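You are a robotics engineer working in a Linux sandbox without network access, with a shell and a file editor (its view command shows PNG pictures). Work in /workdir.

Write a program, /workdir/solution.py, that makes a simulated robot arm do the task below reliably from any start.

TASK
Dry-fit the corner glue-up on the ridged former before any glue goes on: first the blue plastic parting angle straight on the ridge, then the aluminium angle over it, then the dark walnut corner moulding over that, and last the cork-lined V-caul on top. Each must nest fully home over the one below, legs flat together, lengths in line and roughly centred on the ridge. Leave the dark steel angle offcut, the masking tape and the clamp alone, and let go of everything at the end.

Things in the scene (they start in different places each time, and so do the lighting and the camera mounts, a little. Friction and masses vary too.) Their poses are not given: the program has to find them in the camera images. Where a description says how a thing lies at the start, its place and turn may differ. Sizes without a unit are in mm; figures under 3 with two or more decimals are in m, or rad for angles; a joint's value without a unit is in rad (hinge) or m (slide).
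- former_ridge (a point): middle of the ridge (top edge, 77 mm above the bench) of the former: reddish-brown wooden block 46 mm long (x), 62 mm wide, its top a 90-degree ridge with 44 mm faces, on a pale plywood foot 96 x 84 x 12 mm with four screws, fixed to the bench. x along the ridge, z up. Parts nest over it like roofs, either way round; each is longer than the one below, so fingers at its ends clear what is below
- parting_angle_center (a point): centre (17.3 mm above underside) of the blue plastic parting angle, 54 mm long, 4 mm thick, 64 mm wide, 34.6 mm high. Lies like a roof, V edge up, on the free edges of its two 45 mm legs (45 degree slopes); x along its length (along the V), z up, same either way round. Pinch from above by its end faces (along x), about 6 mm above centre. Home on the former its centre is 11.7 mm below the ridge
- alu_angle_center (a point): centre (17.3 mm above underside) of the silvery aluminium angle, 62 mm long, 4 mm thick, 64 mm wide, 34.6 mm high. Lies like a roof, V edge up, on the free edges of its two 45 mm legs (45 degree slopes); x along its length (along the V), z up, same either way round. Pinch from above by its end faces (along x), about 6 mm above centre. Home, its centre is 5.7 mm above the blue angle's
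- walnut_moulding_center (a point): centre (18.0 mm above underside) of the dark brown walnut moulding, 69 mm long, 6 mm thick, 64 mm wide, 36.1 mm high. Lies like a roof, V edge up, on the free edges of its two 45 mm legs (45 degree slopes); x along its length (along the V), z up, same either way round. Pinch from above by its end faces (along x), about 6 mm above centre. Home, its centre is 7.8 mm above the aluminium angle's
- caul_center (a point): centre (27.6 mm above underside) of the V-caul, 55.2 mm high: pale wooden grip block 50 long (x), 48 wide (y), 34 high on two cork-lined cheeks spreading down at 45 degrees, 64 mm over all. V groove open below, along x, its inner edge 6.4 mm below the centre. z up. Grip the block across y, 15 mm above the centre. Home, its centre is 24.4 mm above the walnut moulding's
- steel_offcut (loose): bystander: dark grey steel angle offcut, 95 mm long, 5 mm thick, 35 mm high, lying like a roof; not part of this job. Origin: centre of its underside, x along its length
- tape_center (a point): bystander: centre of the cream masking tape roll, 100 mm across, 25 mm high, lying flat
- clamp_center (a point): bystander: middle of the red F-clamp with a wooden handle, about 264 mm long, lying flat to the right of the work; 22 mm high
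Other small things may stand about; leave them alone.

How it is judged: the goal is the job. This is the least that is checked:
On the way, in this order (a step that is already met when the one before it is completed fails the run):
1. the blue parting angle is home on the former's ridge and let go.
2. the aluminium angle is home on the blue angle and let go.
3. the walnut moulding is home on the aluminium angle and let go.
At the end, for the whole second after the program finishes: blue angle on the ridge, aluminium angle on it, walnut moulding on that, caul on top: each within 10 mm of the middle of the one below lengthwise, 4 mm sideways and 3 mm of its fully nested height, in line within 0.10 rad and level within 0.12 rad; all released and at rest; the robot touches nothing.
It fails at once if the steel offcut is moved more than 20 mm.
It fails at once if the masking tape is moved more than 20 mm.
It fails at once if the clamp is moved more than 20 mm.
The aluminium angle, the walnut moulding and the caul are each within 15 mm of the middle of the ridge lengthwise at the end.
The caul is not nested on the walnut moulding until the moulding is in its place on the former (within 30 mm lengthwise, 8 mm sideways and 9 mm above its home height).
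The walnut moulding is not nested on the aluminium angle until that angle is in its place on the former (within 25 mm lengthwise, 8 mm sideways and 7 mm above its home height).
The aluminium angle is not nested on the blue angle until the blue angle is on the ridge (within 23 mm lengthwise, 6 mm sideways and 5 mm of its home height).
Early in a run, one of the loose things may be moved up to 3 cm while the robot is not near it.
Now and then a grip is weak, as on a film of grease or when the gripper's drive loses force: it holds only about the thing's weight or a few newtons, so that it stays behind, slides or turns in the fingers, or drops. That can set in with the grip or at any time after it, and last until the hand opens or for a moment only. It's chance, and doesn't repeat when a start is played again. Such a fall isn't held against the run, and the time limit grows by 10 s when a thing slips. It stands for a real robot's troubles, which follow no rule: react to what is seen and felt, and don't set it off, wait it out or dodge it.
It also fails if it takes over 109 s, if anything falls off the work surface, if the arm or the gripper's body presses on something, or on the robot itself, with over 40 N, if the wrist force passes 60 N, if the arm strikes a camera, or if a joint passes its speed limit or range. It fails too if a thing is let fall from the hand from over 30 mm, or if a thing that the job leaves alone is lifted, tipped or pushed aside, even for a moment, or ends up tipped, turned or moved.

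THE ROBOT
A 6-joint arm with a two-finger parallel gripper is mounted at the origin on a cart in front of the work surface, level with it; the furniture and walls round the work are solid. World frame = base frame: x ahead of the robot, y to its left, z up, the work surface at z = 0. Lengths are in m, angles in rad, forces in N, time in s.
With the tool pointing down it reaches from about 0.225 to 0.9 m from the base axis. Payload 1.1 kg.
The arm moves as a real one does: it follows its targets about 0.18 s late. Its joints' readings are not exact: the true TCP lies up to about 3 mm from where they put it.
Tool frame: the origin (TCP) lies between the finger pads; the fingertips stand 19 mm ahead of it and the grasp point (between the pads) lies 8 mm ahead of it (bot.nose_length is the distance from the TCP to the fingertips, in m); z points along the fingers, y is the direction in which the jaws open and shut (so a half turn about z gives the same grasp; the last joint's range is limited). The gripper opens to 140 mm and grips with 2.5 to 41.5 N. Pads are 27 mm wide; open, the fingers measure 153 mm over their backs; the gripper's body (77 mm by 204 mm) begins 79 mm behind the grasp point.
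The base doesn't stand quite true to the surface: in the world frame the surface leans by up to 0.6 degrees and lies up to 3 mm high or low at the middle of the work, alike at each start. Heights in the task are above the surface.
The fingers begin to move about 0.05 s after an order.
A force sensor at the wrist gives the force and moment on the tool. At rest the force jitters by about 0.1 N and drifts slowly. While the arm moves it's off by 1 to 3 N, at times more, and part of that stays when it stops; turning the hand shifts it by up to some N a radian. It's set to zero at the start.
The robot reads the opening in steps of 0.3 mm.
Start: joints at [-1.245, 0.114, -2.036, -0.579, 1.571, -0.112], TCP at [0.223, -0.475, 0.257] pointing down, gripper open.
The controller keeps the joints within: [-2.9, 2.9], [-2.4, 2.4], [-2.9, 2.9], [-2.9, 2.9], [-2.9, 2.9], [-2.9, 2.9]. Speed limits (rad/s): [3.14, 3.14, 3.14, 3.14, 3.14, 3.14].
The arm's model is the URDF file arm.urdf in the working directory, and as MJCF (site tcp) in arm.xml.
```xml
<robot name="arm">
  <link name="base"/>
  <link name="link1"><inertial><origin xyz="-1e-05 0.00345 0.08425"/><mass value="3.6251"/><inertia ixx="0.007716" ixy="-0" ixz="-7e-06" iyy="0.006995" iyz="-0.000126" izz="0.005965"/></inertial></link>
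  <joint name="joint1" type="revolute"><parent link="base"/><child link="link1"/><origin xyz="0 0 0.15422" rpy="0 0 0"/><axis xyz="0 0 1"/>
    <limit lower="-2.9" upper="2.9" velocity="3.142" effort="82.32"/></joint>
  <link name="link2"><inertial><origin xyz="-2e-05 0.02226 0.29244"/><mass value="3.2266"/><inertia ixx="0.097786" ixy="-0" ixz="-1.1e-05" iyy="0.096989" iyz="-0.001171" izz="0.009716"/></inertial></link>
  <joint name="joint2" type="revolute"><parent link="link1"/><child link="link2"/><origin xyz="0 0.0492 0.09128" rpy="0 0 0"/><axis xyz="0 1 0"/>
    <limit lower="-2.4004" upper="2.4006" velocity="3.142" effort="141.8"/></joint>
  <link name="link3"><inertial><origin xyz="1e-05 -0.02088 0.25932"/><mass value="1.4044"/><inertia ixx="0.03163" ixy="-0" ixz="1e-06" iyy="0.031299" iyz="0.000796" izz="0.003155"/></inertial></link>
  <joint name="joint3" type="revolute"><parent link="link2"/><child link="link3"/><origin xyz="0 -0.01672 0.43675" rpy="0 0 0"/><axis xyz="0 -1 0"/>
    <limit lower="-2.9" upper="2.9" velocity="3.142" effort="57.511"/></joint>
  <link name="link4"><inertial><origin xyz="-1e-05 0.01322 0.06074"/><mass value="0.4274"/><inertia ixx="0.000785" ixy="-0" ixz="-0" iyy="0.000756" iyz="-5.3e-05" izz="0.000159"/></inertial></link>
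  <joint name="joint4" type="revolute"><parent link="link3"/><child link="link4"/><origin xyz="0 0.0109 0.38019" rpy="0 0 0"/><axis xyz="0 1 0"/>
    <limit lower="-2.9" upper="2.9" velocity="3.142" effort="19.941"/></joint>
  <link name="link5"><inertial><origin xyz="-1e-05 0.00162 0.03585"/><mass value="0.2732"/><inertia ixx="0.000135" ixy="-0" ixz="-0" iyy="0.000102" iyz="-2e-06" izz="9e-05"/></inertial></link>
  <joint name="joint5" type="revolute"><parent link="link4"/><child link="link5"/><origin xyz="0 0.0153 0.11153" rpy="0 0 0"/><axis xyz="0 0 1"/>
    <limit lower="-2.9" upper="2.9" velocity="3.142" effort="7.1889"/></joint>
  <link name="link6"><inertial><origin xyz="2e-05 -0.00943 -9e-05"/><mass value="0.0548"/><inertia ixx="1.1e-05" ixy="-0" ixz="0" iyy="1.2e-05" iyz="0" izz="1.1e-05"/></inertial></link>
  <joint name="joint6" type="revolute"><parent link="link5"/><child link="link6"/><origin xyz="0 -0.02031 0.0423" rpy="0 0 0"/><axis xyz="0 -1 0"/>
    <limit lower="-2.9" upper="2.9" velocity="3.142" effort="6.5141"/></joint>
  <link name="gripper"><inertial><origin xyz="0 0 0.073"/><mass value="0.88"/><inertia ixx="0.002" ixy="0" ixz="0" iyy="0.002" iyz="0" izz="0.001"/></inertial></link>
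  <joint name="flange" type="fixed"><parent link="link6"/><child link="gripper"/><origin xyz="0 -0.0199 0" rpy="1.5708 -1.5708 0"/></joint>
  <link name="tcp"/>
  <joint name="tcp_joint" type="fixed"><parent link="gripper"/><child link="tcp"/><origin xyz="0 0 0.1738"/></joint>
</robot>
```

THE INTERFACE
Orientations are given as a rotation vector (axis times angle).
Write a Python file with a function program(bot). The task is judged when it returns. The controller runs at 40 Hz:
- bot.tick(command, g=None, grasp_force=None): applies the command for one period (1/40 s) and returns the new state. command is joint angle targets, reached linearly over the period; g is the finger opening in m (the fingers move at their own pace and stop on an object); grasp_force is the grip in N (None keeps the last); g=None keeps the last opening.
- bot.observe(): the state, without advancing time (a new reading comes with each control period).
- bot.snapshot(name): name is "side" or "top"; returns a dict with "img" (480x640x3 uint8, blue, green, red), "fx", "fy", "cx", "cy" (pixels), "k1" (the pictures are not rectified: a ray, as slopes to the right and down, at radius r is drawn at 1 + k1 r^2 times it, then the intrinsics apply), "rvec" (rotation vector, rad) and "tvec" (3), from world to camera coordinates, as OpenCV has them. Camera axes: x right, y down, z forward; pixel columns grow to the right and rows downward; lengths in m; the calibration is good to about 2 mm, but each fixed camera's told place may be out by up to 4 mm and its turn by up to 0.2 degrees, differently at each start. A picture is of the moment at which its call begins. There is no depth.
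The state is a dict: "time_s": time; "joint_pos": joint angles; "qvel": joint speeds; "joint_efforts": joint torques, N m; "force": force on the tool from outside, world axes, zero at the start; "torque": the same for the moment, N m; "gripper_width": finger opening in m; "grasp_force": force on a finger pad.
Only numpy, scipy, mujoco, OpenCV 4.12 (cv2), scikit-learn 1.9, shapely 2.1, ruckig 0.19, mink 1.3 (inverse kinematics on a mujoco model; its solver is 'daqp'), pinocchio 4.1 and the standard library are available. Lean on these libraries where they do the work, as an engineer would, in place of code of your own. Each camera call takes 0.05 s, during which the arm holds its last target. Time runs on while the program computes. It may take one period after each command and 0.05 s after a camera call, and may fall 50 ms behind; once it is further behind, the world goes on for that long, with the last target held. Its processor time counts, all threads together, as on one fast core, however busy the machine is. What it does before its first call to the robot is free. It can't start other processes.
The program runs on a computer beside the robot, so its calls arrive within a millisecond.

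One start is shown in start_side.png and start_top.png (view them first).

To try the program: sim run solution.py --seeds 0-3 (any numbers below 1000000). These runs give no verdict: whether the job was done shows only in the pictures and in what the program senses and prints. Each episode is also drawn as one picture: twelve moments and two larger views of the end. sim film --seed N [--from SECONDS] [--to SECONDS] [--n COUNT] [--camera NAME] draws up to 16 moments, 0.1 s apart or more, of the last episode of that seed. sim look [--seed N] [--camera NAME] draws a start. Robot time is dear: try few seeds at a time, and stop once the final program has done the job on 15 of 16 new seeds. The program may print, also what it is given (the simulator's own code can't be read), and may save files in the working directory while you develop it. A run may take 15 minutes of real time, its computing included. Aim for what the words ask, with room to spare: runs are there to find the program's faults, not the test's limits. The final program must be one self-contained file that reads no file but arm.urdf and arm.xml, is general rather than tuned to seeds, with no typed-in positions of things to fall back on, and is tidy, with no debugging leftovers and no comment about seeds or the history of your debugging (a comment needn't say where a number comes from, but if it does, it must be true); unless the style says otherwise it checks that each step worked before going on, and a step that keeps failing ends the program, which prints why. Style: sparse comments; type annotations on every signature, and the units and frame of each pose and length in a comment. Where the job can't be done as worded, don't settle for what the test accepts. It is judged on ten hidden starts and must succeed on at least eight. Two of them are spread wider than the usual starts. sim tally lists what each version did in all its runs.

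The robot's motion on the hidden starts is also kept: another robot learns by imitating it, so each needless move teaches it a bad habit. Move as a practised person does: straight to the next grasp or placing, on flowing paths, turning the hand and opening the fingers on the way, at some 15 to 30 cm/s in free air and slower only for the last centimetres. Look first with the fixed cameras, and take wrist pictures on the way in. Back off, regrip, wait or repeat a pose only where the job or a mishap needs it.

View /workdir/start_side.png

View /workdir/start_top.png

```bash
cd /workdir; ls -la; cat arm.xml; sim --help; sim run --help; sim look --help; sim film --help; nproc; python -V
```

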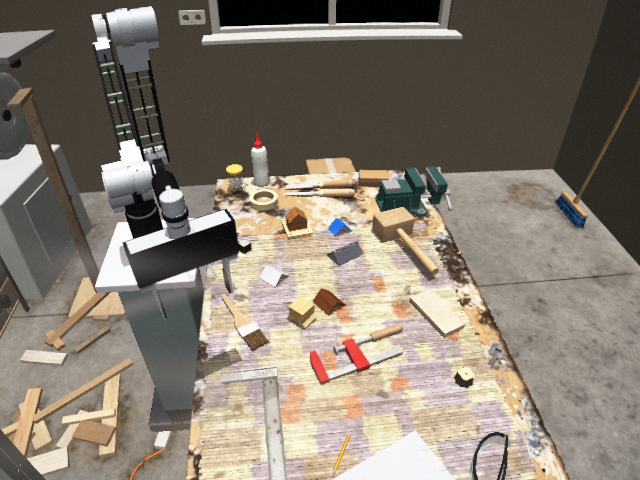

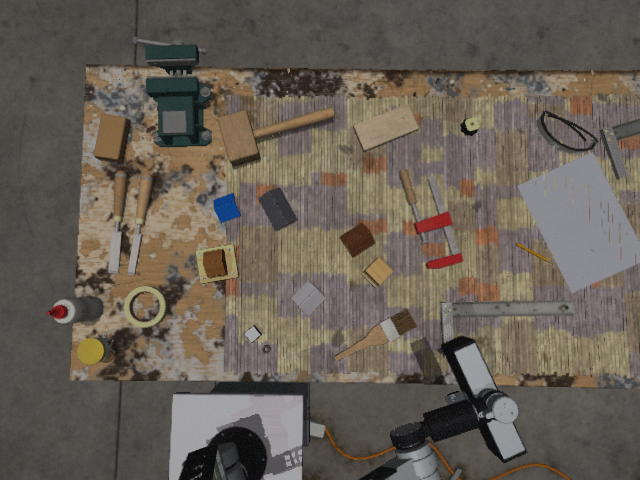

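```text
total 1036
drwxr-xr-x  3 agent agent   4096 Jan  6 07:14 .
drwxr-xr-x 23 root  root    4096 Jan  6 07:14 ..
-rw-r--r--  1 agent agent   3032 Jan  1  1970 arm.urdf
-rw-r--r--  1 agent agent   2071 Jan  1  1970 arm.xml
drwxr-xr-x  2 agent agent   4096 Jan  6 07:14 pics
-rw-r--r--  1 agent agent 529014 Jan  1  1970 start_side.png
-rw-r--r--  1 agent agent 507217 Jan  1  1970 start_top.png
<mujoco model="arm">
  <compiler angle="radian" eulerseq="XYZ"/>
  <worldbody>
    <body name="link1" pos="0 0 0.15422" euler="0 0 0">
      <joint name="joint1" axis="0 0 1" range="-2.9 2.9" armature="1.65"/>
      <inertial pos="-1e-05 0.00345 0.08425" mass="3.6251" fullinertia="0.007716 0.006995 0.005965 -0 -7e-06 -0.000126"/>
      <body name="link2" pos="0 0.0492 0.09128" euler="0 0 0">
        <joint name="joint2" axis="0 1 0" range="-2.4004 2.4006" armature="4.02"/>
        <inertial pos="-2e-05 0.02226 0.29244" mass="3.2266" fullinertia="0.097786 0.096989 0.009716 -0 -1.1e-05 -0.001171"/>
        <body name="link3" pos="0 -0.01672 0.43675" euler="0 0 0">
          <joint name="joint3" axis="0 -1 0" range="-2.9 2.9" armature="0.883"/>
          <inertial pos="1e-05 -0.02088 0.25932" mass="1.4044" fullinertia="0.03163 0.031299 0.003155 -0 1e-06 0.000796"/>
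          <body name="link4" pos="0 0.0109 0.38019" euler="0 0 0">
            <joint name="joint4" axis="0 1 0" range="-2.9 2.9" armature="0.167"/>
            <inertial pos="-1e-05 0.01322 0.06074" mass="0.4274" fullinertia="0.000785 0.000756 0.000159 -0 -0 -5.3e-05"/>
            <body name="link5" pos="0 0.0153 0.11153" euler="0 0 0">
              <joint name="joint5" axis="0 0 1" range="-2.9 2.9" armature="0.0232"/>
              <inertial pos="-1e-05 0.00162 0.03585" mass="0.2732" fullinertia="0.000135 0.000102 9e-05 -0 -0 -2e-06"/>
              <body name="link6" pos="0 -0.02031 0.0423" euler="0 0 0">
                <joint name="joint6" axis="0 -1 0" range="-2.9 2.9" armature="0.0136"/>
                <inertial pos="2e-05 -0.00943 -9e-05" mass="0.0548" fullinertia="1.1e-05 1.2e-05 1.1e-05 -0 0 0"/>
                <body name="gripper" pos="0 -0.0199 0" euler="1.5708 -1.5708 0">
                  <inertial pos="0 0 0.073" mass="0.88" diaginertia="0.002 0.002 0.001"/>
                  <site name="tcp" pos="0 0 0.1738"/>
                </body>
              </body>
            </body>
          </body>
        </body>
      </body>
    </body>
  </worldbody>
</mujoco>usage: sim [-h] {run,look,film,tally} ...

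positional arguments:
  {run,look,film,tally}

options:
  -h, --help            show this help message and exit
usage: sim run [-h] [--seeds SEEDS] [--film] program

positional arguments:
  program

options:
  -h, --help     show this help message and exit
  --seeds SEEDS
  --film
usage: sim look [-h] [--seed SEED] [--camera CAMERA]

options:
  -h, --help       show this help message and exit
  --seed SEED
  --camera CAMERA
usage: sim film [-h] [--seed SEED] [--from START] [--to STOP] [--n N]
                [--camera CAMERA]

options:
  -h, --help       show this help message and exit
  --seed SEED
  --from START
  --to STOP
  --n N
  --camera CAMERA
4
Python 3.13.15
```

```bash
cd /workdir; mkdir -p data; cat > grab.py <<'E'
import pickle, os, glob
def program(bot):
    s={n:bot.snapshot(n) for n in ("top","side")}
    s['top2']=bot.snapshot('top')
    s['st']=bot.observe()
    k=len(glob.glob('data/g*.pkl'))
    import zlib
    tag=zlib.crc32(s['top']['tvec'].tobytes()) if hasattr(s['top']['tvec'],'tobytes') else k
    pickle.dump(s,open(f'data/g{tag}.pkl','wb'))
    print(tag,{n:{k:v for k,v in s[n].items() if k!='img'} for n in ('top','side')}, s['st'], [a for a in dir(bot) if a[0]!='_'])
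E
time sim run grab.py --seeds 0-1; sim look --seed 2; ls pics data; sim tally
```

```text
seed 0: ran (1.45 s)
  peaks (forces smoothed over 0.04 s; joint_speed as a share of its limit): {'wrist_N': 0.02, 'joint_speed': 0.0}
  printed:
    827537277 {'top': {'fx': 567.1546774307482, 'fy': 567.1546774307482, 'cx': 310.6255358826937, 'cy': 236.21425329392898, 'k1': 0.060325141777311714, 'rvec': array([ 2.17886896, -2.16913205,  0.11608331]), 'tvec': array([-0.16630387,  0.53463149,  1.36864974])}, 'side': {'fx': 468.57912088999893, 'fy': 468.57912088999893, 'cx': 314.13710458597757, 'cy': 251.3966626406465, 'k1': -0.10166640004276023, 'rvec': array([ 2.28105358, -0.17008638,  0.0522743 ]), 'tvec': array([-0.53289781, -0.0108625 ,  1.451484  ])}} {'time_s': 0.15, 'joint_pos': array([-1.24500486,  0.11380726, -2.03571534, -0.57775905,  1.57079646,
           -0.11199931]), 'qvel': array([-9.95515688e-05, -2.21279468e-04,  2.62517654e-04, -8.23571914e-04,
           -6.84267549e-04,  1.17821262e-04]), 'joint_efforts': array([  0.14101745, -14.8137856 ,  11.11026208,  -2.16085055,
             0.01834394,  -0.03349737]), 'force': array([-0.00545292,  0.05708162, -0.05907195]), 'torque': array([ 0.00085902, -0.00775523,  0.00296786]), 'grasp_force': 0.0, 'gripper_width': 0.139565} ['Unreachable', 'nose_length', 'observe', 'snapshot', 'tick']
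seed 1: ran (1.45 s)
  peaks (forces smoothed over 0.04 s; joint_speed as a share of its limit): {'wrist_N': 0.02, 'joint_speed': 0.0}
  printed:
    2228344114 {'top': {'fx': 567.1546774307482, 'fy': 567.1546774307482, 'cx': 310.6255358826937, 'cy': 236.21425329392898, 'k1': 0.060325141777311714, 'rvec': array([ 2.1683811 , -2.20969243,  0.09622759]), 'tvec': array([-0.17443607,  0.50744782,  1.37701954])}, 'side': {'fx': 468.57912088999893, 'fy': 468.57912088999893, 'cx': 314.13710458597757, 'cy': 251.3966626406465, 'k1': -0.10166640004276023, 'rvec': array([ 2.31326597, -0.14098518,  0.04873301]), 'tvec': array([-0.53253534, -0.04468454,  1.46636982])}} {'time_s': 0.15, 'joint_pos': array([-1.24500325,  0.11380661, -2.03571673, -0.57775174,  1.57079569,
           -0.11199945]), 'qvel': array([-0.00040118,  0.00082973, -0.00069519, -0.00107604, -0.00077956,
           -0.00107637]), 'joint_efforts': array([ 3.56698886e-02, -1.48550196e+01,  1.11214916e+01, -2.24242653e+00,
            2.03088434e-02, -1.67000829e-03]), 'force': array([ 0.05838687, -0.01865853,  0.00481159]), 'torque': array([ 0.00755195, -0.00195628,  0.00754264]), 'grasp_force': 0.0, 'gripper_width': 0.139565} ['Unreachable', 'nose_length', 'observe', 'snapshot', 'tick']
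2 run
picture: /workdir/pics/look_1.png
data:
g2228344114.pkl
g827537277.pkl

pics:
look_1.png
version 1, grab.py: 2 runs, on seeds 0-1; peak wrist force 0 N, highest fall 0 mm, largest shift of a thing to be left alone 0 mm
The program as it stands hasn't run.

real	0m6.357s
user	0m0.017s
sys	0m0.012s
```

View /workdir/pics/look_1.png

```bash
cd /workdir; python -c "
import cv2;print(cv2.imread('pics/look_1.png').shape)"; sim look --seed 3 --camera top; sim look --seed 3 --camera wrist; ls pics
```

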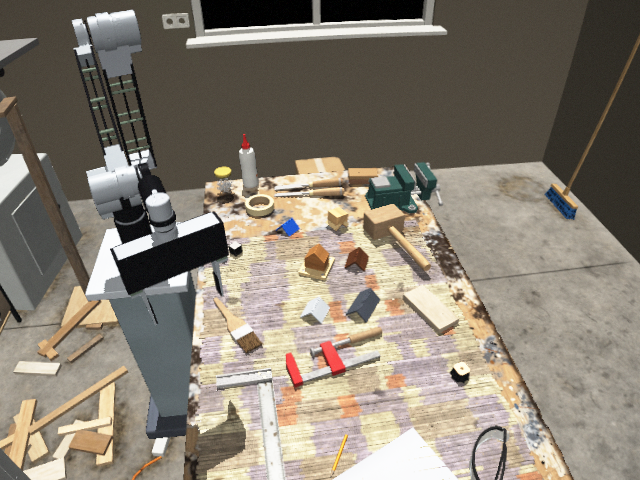

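```text
(480, 640, 3)
picture: /workdir/pics/look_2.png
look_1.png
look_2.png
refused: cameras: side, top
```

```bash
cd /workdir; sed -i 's/^    print(tag.*/    print(tag)/' grab.py; sim run grab.py --seeds 2-13 | grep -v -e peaks -e printed | paste - - | tee data/map.txt
python - <<'E'
import os,re
os.rename('data/g827537277.pkl','data/s0.pkl');os.rename('data/g2228344114.pkl','data/s1.pkl')
for l in open('data/map.txt'):
    m=re.match(r'seed (\d+):.*\s(\d+)\s*$',l)
    if m: os.rename(f'data/g{m[2]}.pkl',f'data/s{m[1]}.pkl')
import pickle,cv2,numpy as np
T=[];S=[]
for i in range(14):
    d=pickle.load(open(f'data/s{i}.pkl','rb'))
    T.append(cv2.resize(d['top']['img'][120:390,120:480],None,fx=1.4,fy=1.4,interpolation=cv2.INTER_CUBIC))
    S.append(cv2.resize(d['side']['img'][170:380,180:460],None,fx=1.8,fy=1.8,interpolation=cv2.INTER_CUBIC))
for n,A in(('T',T),('S',S)):
    cv2.imwrite(f'pics/m{n}.png',np.vstack([np.hstack(A[i:i+3]) for i in (0,3,6,9)]))
E
```

View /workdir/pics/mT.png

View /workdir/pics/mS.png

```text
seed 2: ran (1.45 s)	    1633256827
seed 3: ran (1.45 s)	    3551077884
seed 4: ran (1.45 s)	    555796904
seed 5: ran (1.45 s)	    4106601365
seed 6: ran (1.45 s)	    646288098
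seed 7: ran (1.45 s)	    3377462867
seed 8: ran (1.45 s)	    3544743028
seed 9: ran (1.45 s)	    433275273
seed 10: ran (1.45 s)	    4090783371
seed 11: ran (1.45 s)	    2414153881
seed 12: ran (1.45 s)	    926142638
seed 13: ran (1.45 s)	    268701081
12 run
```

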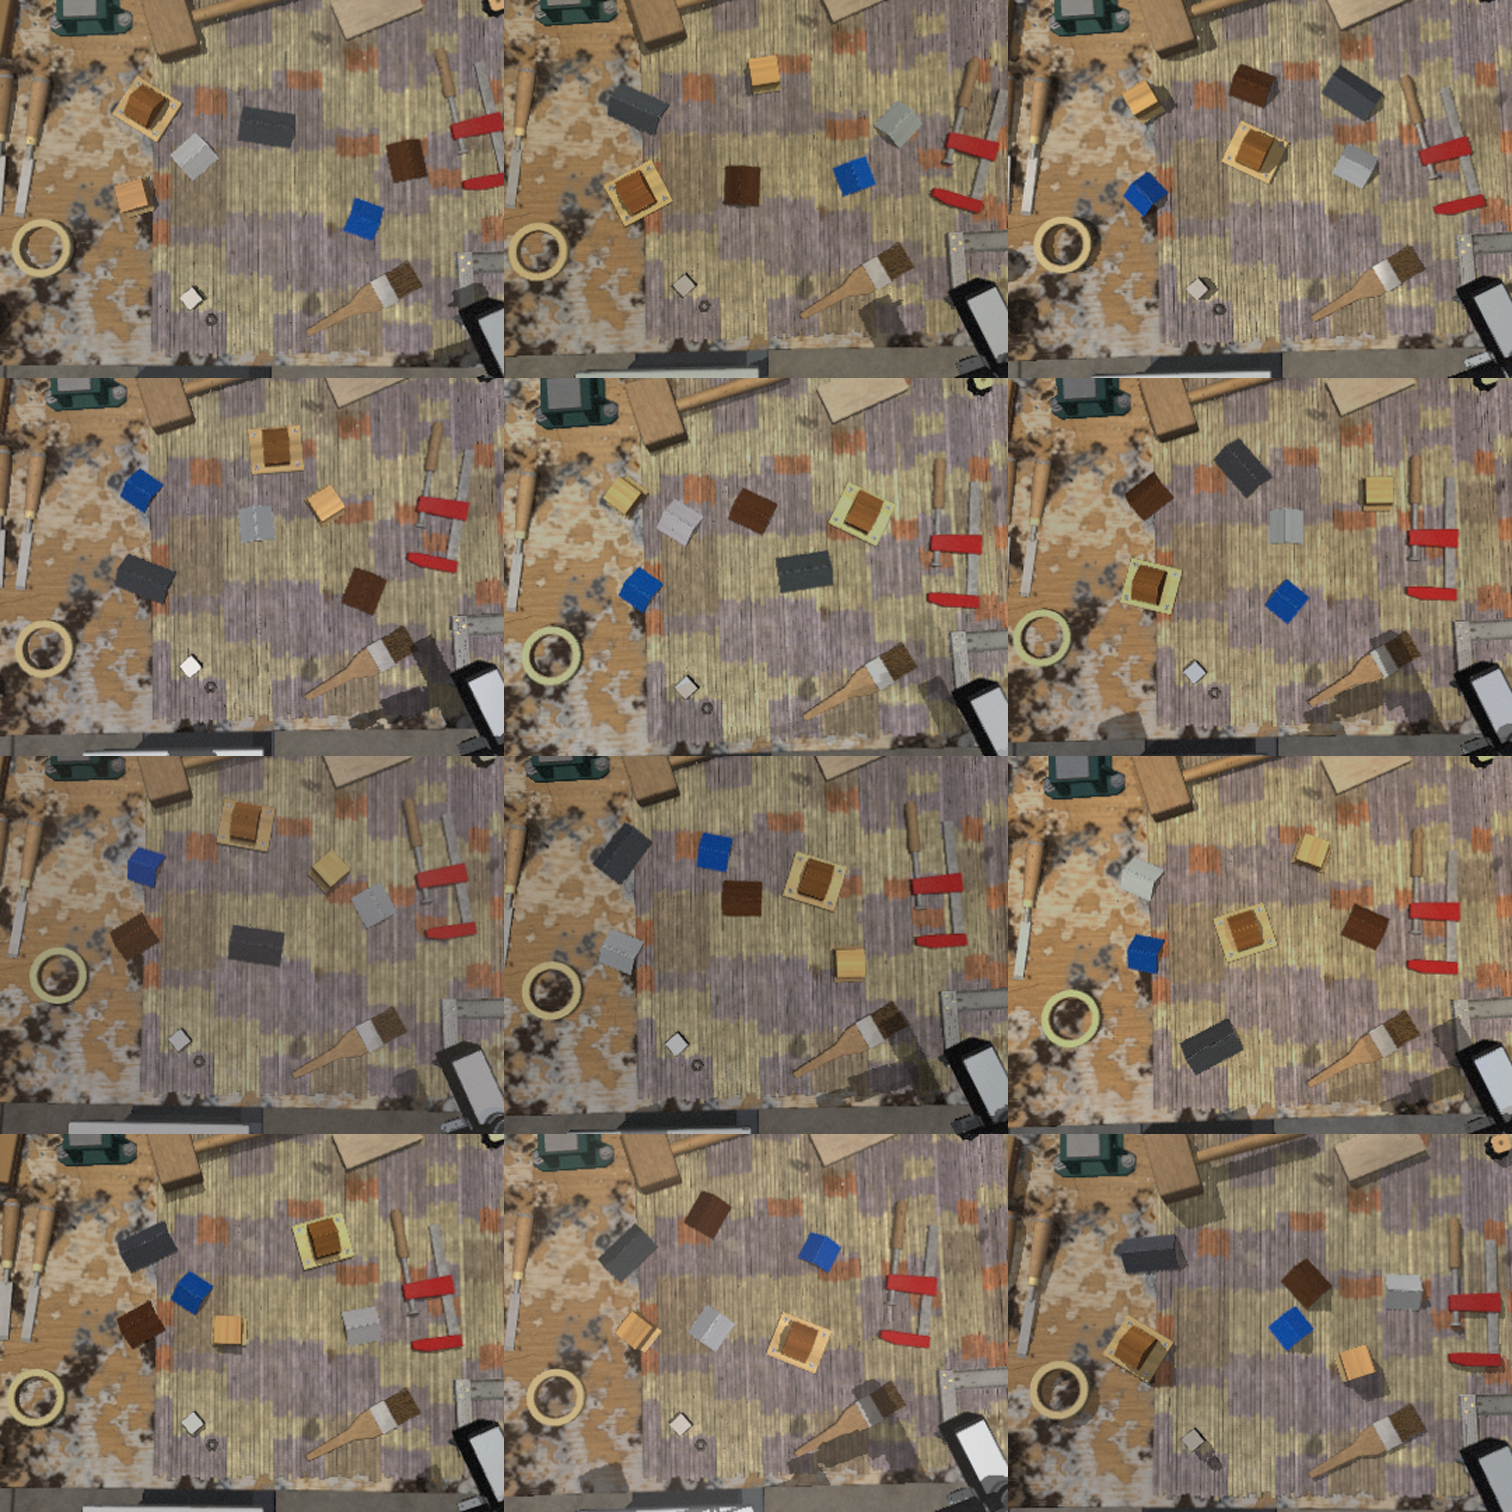

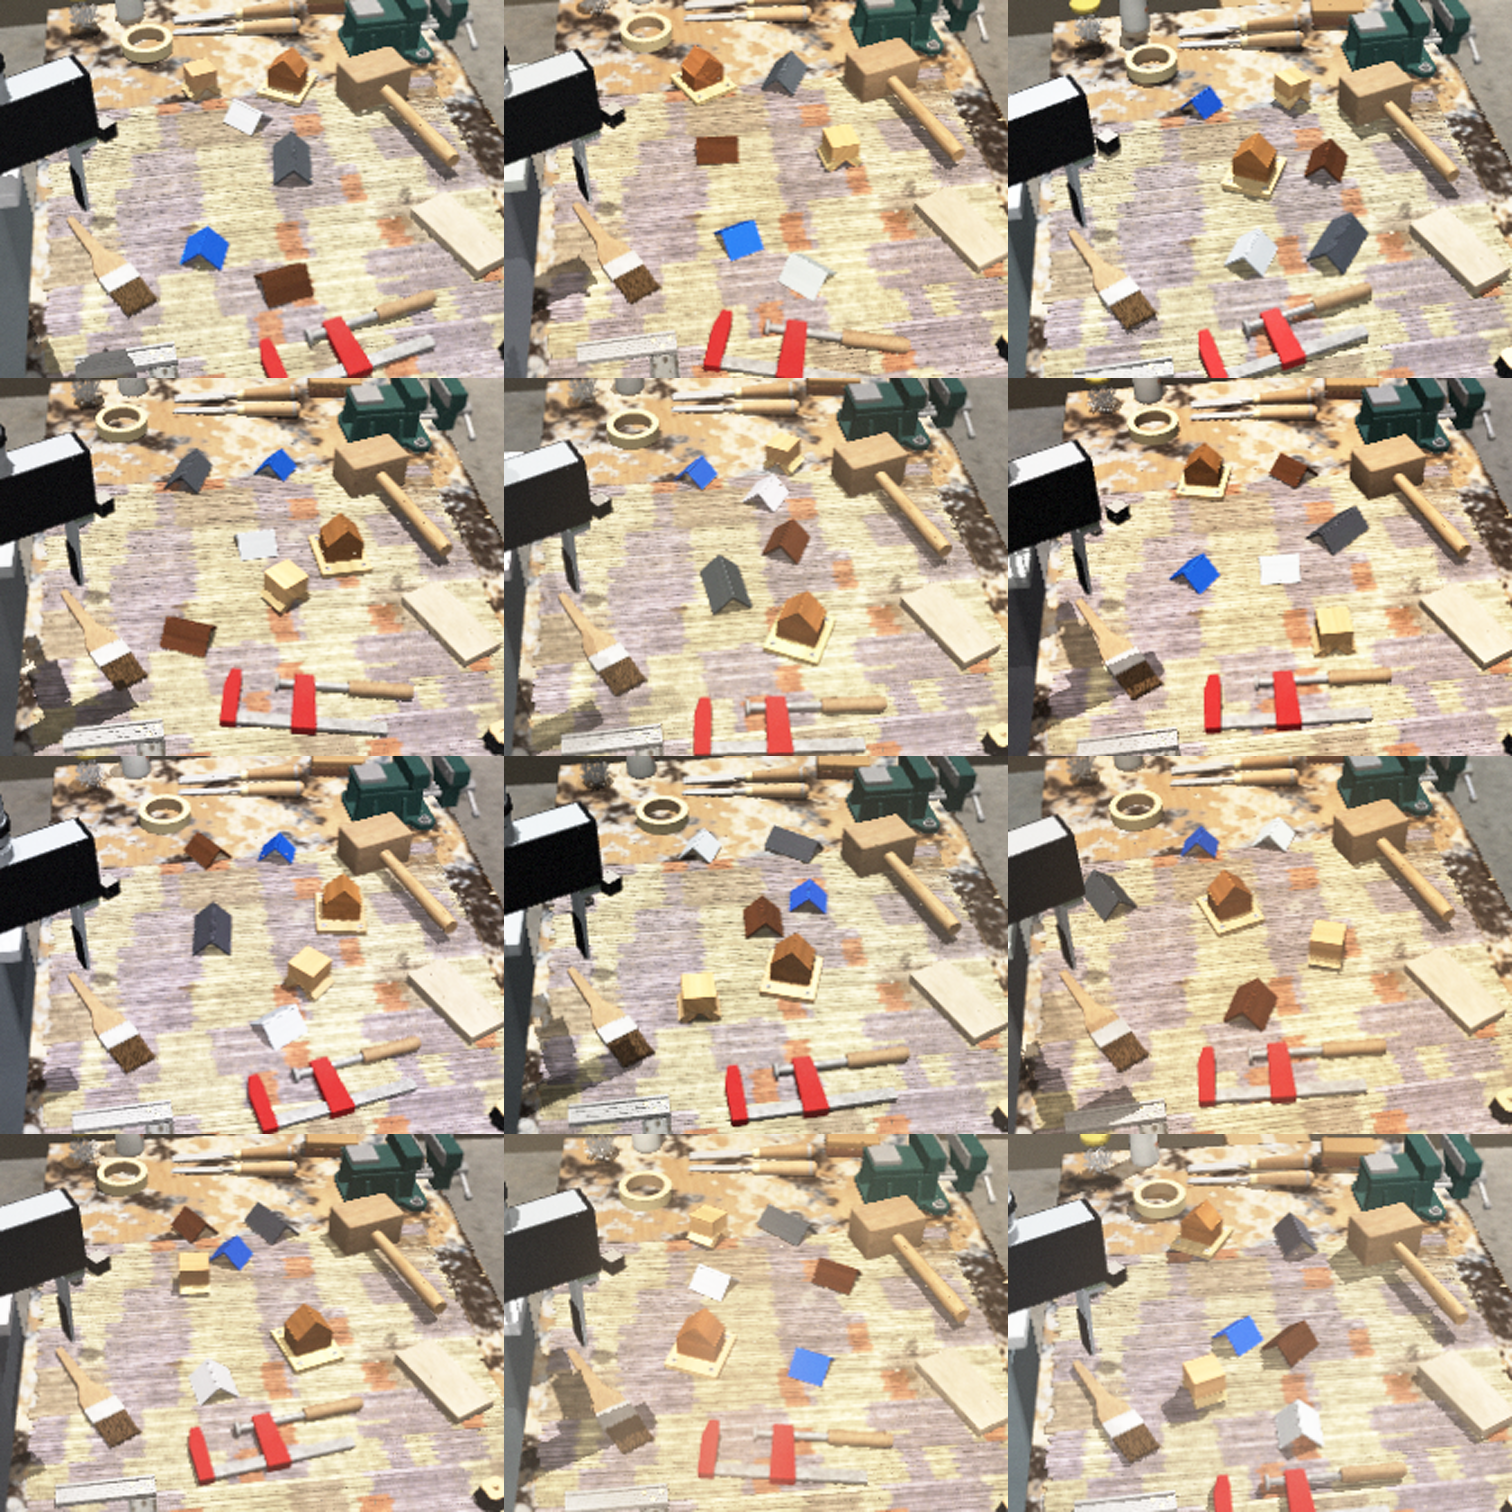

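```bash
cd /workdir; cat > lib0.py <<'E'
import pickle,cv2,numpy as np
def load(i): return pickle.load(open(f'data/s{i}.pkl','rb'))
def proj(c,P):
    R=cv2.Rodrigues(np.array(c['rvec']))[0]; q=P@R.T+c['tvec']; s=q[...,:2]/q[...,2:]
    s=s*(1+c['k1']*(s**2).sum(-1,keepdims=True)); return s*[c['fx'],c['fy']]+[c['cx'],c['cy']]
def ortho(c,z,res=0.001):
    x=np.arange(.75,.15,-res);y=np.arange(.35,-.45,-res);X,Y=np.meshgrid(x,y,indexing='ij')
    u=proj(c,np.stack([X,Y,0*X+z],-1)).astype('f4'); return cv2.remap(c['img'],u[...,0],u[...,1],cv2.INTER_CUBIC)
E
python - <<'E'
from lib0 import *
d=load(4)
for n in ('top','side'):
    c=d[n];R=cv2.Rodrigues(c['rvec'])[0];print(-R.T@c['tvec'])
print(np.abs(d['top']['img'].astype(float)-d['top2']['img']).mean())
a=cv2.resize(d['top']['img'][170:290,180:420],None,fx=6,fy=6,interpolation=cv2.INTER_NEAREST)
b=cv2.resize(d['side']['img'][190:340,220:460],None,fx=6,fy=6,interpolation=cv2.INTER_NEAREST)
cv2.imwrite('pics/z.png',np.vstack([a,b]))
o=np.mean([ortho(load(i)['top'],0.02) for i in range(14)],0)
o2=np.median([ortho(load(i)['top'],0.0) for i in range(14)],0)
o3=np.min([ortho(load(i)['top'],0.02) for i in range(14)],0)
cv2.imwrite('pics/o.png',np.hstack([o2,o3]))
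E
```

View /workdir/pics/z.png

View /workdir/pics/o.png

```text
[ 0.40105869 -0.16680879  1.41075828]
[ 0.39698277 -1.16089947  0.95823732]
1.9273665364583332
[ WARN:0@1.562] global loadsave.cpp:1063 imwrite_ Unsupported depth image for selected encoder is fallbacked to CV_8U.
```

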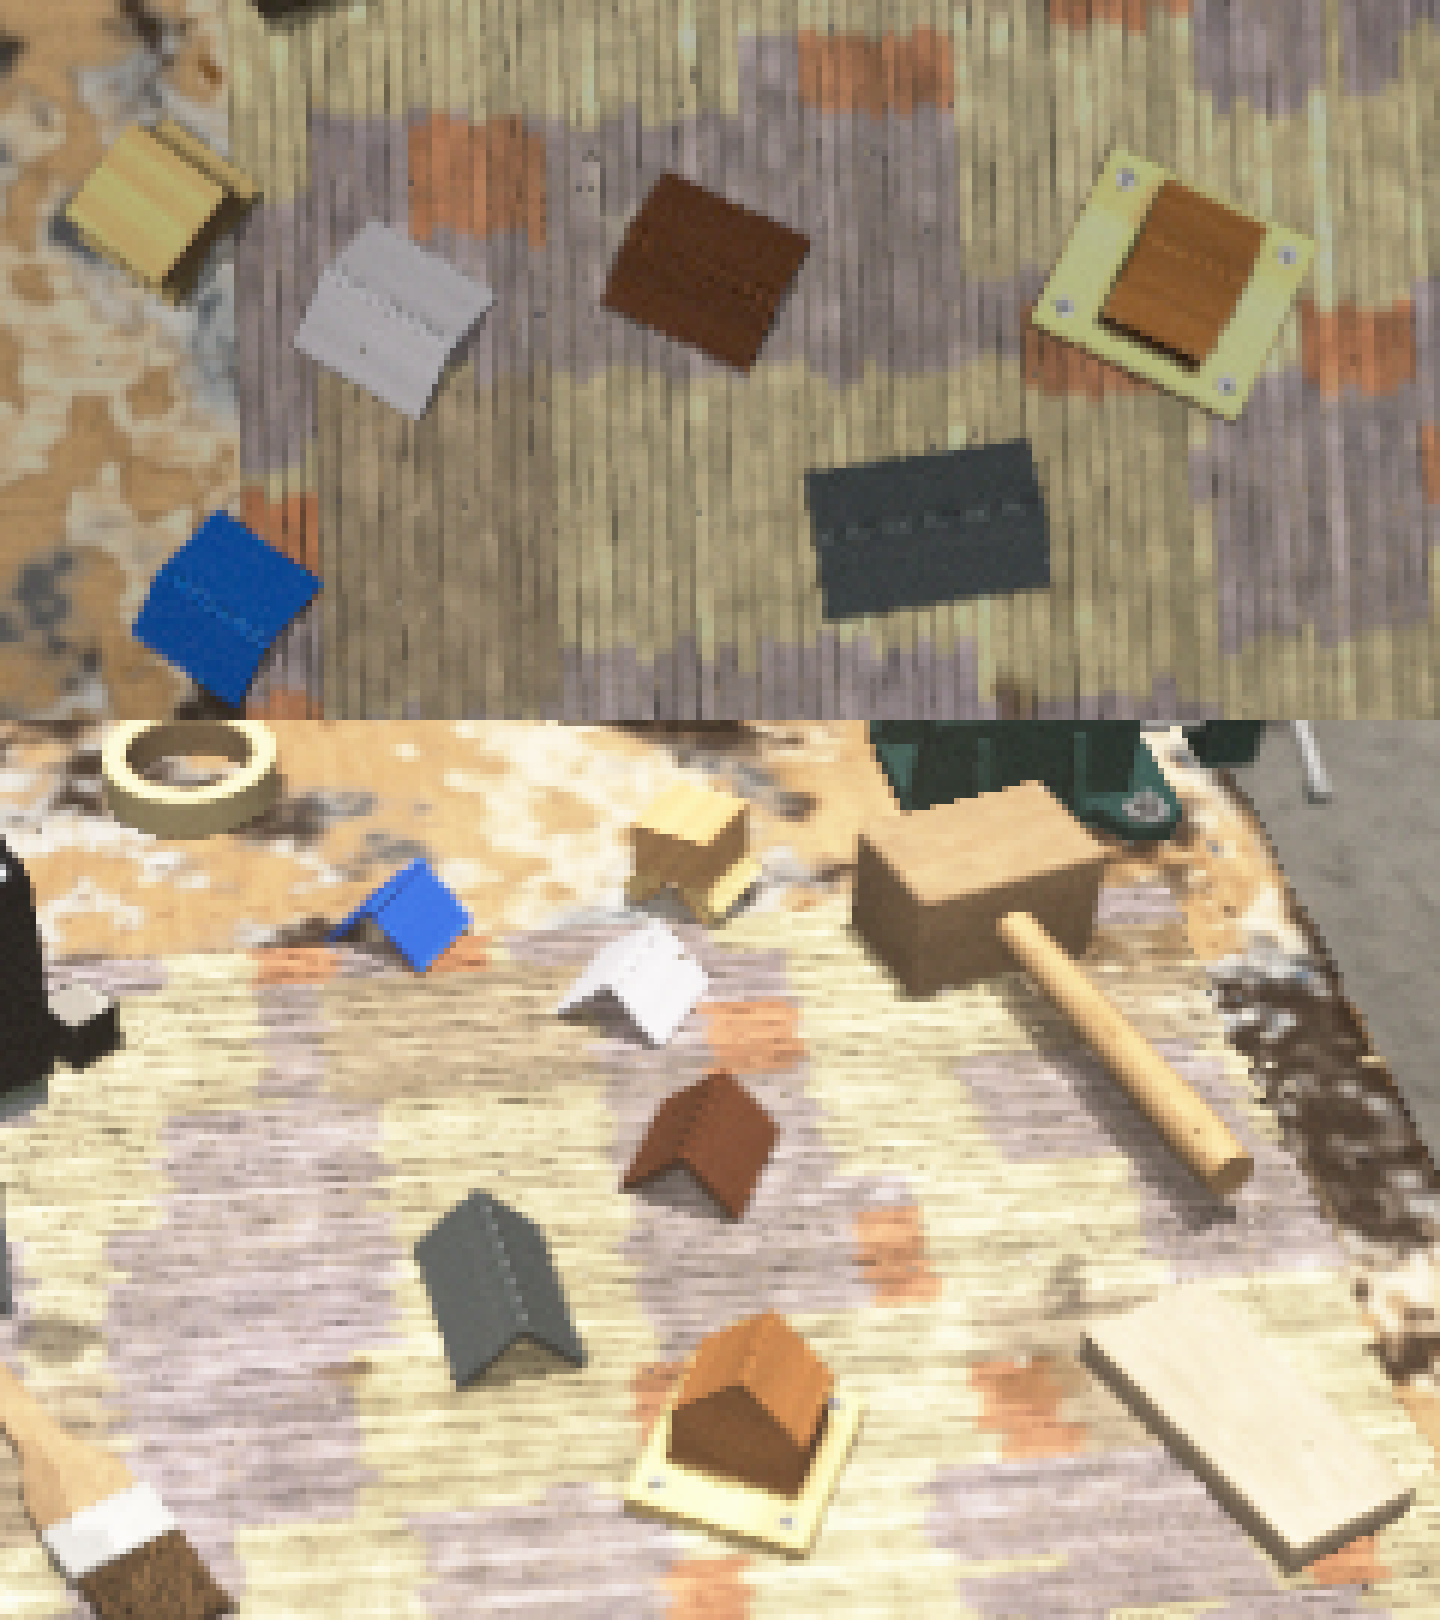

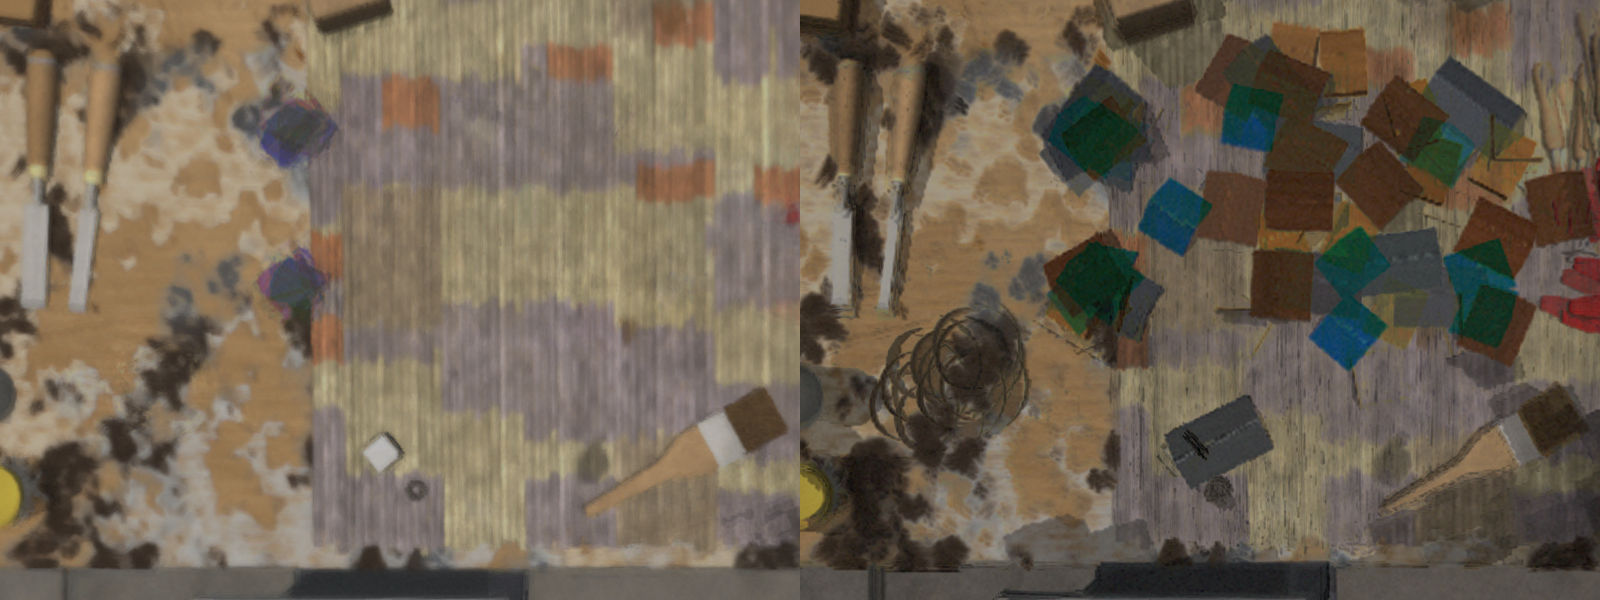

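```bash
cd /workdir; python - <<'E'
from lib0 import *
import mujoco,mink,ruckig
print(mujoco.__version__, mujoco.mj_multiRay.__doc__)
np.set_printoptions(precision=1,suppress=True)
D=[load(i) for i in range(14)]
ref=np.median([ortho(d['top'],0.) for d in D],0).astype('u1')
f=lambda a:cv2.GaussianBlur(cv2.cvtColor(a,cv2.COLOR_BGR2LAB).astype('f4')[...,1:],(0,0),2)
for n in('top','side'):
  r=f(np.median([ortho(d[n],0.) for d in D],0).astype('u1'))
  for d in D:
    o=f(ortho(d[n],0.)); out=[]
    for (a,b,c,e) in((330,560,150,480),(20,200,560,780)):
        m=cv2.matchTemplate(o[a-15:b+15,c-15:e+15],r[a:b,c:e],cv2.TM_CCOEFF_NORMED); out.append(np.array(np.unravel_index(m.argmax(),m.shape))-15)
    print(n,out)
E
```

```text
3.10.0 mj_multiRay(m: mujoco._structs.MjModel, d: mujoco._structs.MjData, pnt: typing.Annotated[numpy.typing.NDArray[numpy.float64], "[3, 1]"], vec: typing.Annotated[numpy.typing.NDArray[numpy.float64], "[m, 1]"], geomgroup: typing.Annotated[numpy.typing.NDArray[numpy.uint8], "[6, 1]"] | None, flg_static: bool, bodyexclude: typing.SupportsInt | typing.SupportsIndex, geomid: typing.Annotated[numpy.typing.NDArray[numpy.int32], "[m, 1]", "flags.writeable"], dist: typing.Annotated[numpy.typing.NDArray[numpy.float64], "[m, 1]", "flags.writeable"], normal: typing.Annotated[numpy.typing.NDArray[numpy.float64], "[m, 1]", "flags.writeable"] | None, nray: typing.SupportsInt | typing.SupportsIndex, cutoff: typing.SupportsFloat | typing.SupportsIndex) -> None

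Intersect multiple rays emanating from a single point, compute normals if given. Similar semantics to mj_ray, but vec, normal and dist are arrays. Geoms further than cutoff are ignored.

top [array([-2,  0]), array([-2,  0])]
top [array([ 3, -4]), array([ 3, -5])]
top [array([-3, -1]), array([-4, -1])]
top [array([2, 5]), array([0, 4])]
top [array([4, 0]), array([ 5, -1])]
top [array([1, 1]), array([2, 0])]
top [array([0, 3]), array([-2,  2])]
top [array([-1,  0]), array([-3, -1])]
top [array([1, 1]), array([2, 1])]
top [array([-5, -1]), array([-3, -1])]
top [array([ 0, -2]), array([-1, -1])]
top [array([7, 2]), array([5, 1])]
top [array([ 0, -2]), array([ 1, -2])]
top [array([1, 0]), array([-2,  1])]
side [array([-2, -1]), array([1, 0])]
side [array([-4,  5]), array([-3,  4])]
side [array([-1, -4]), array([-4, -5])]
side [array([-6,  8]), array([-3,  4])]
side [array([0, 3]), array([-1,  2])]
side [array([ 3, -1]), array([ 1, -2])]
side [array([-8, -1]), array([-5, -3])]
side [array([-1,  1]), array([1, 1])]
side [array([-1,  9]), array([-2,  6])]
side [array([ 4, -2]), array([3, 0])]
side [array([ 1, -6]), array([-2, 14])]
side [array([-3, -2]), array([-3, -2])]
side [array([5, 2]), array([4, 0])]
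side [array([ 5, -1]), array([ 0, -1])]
```

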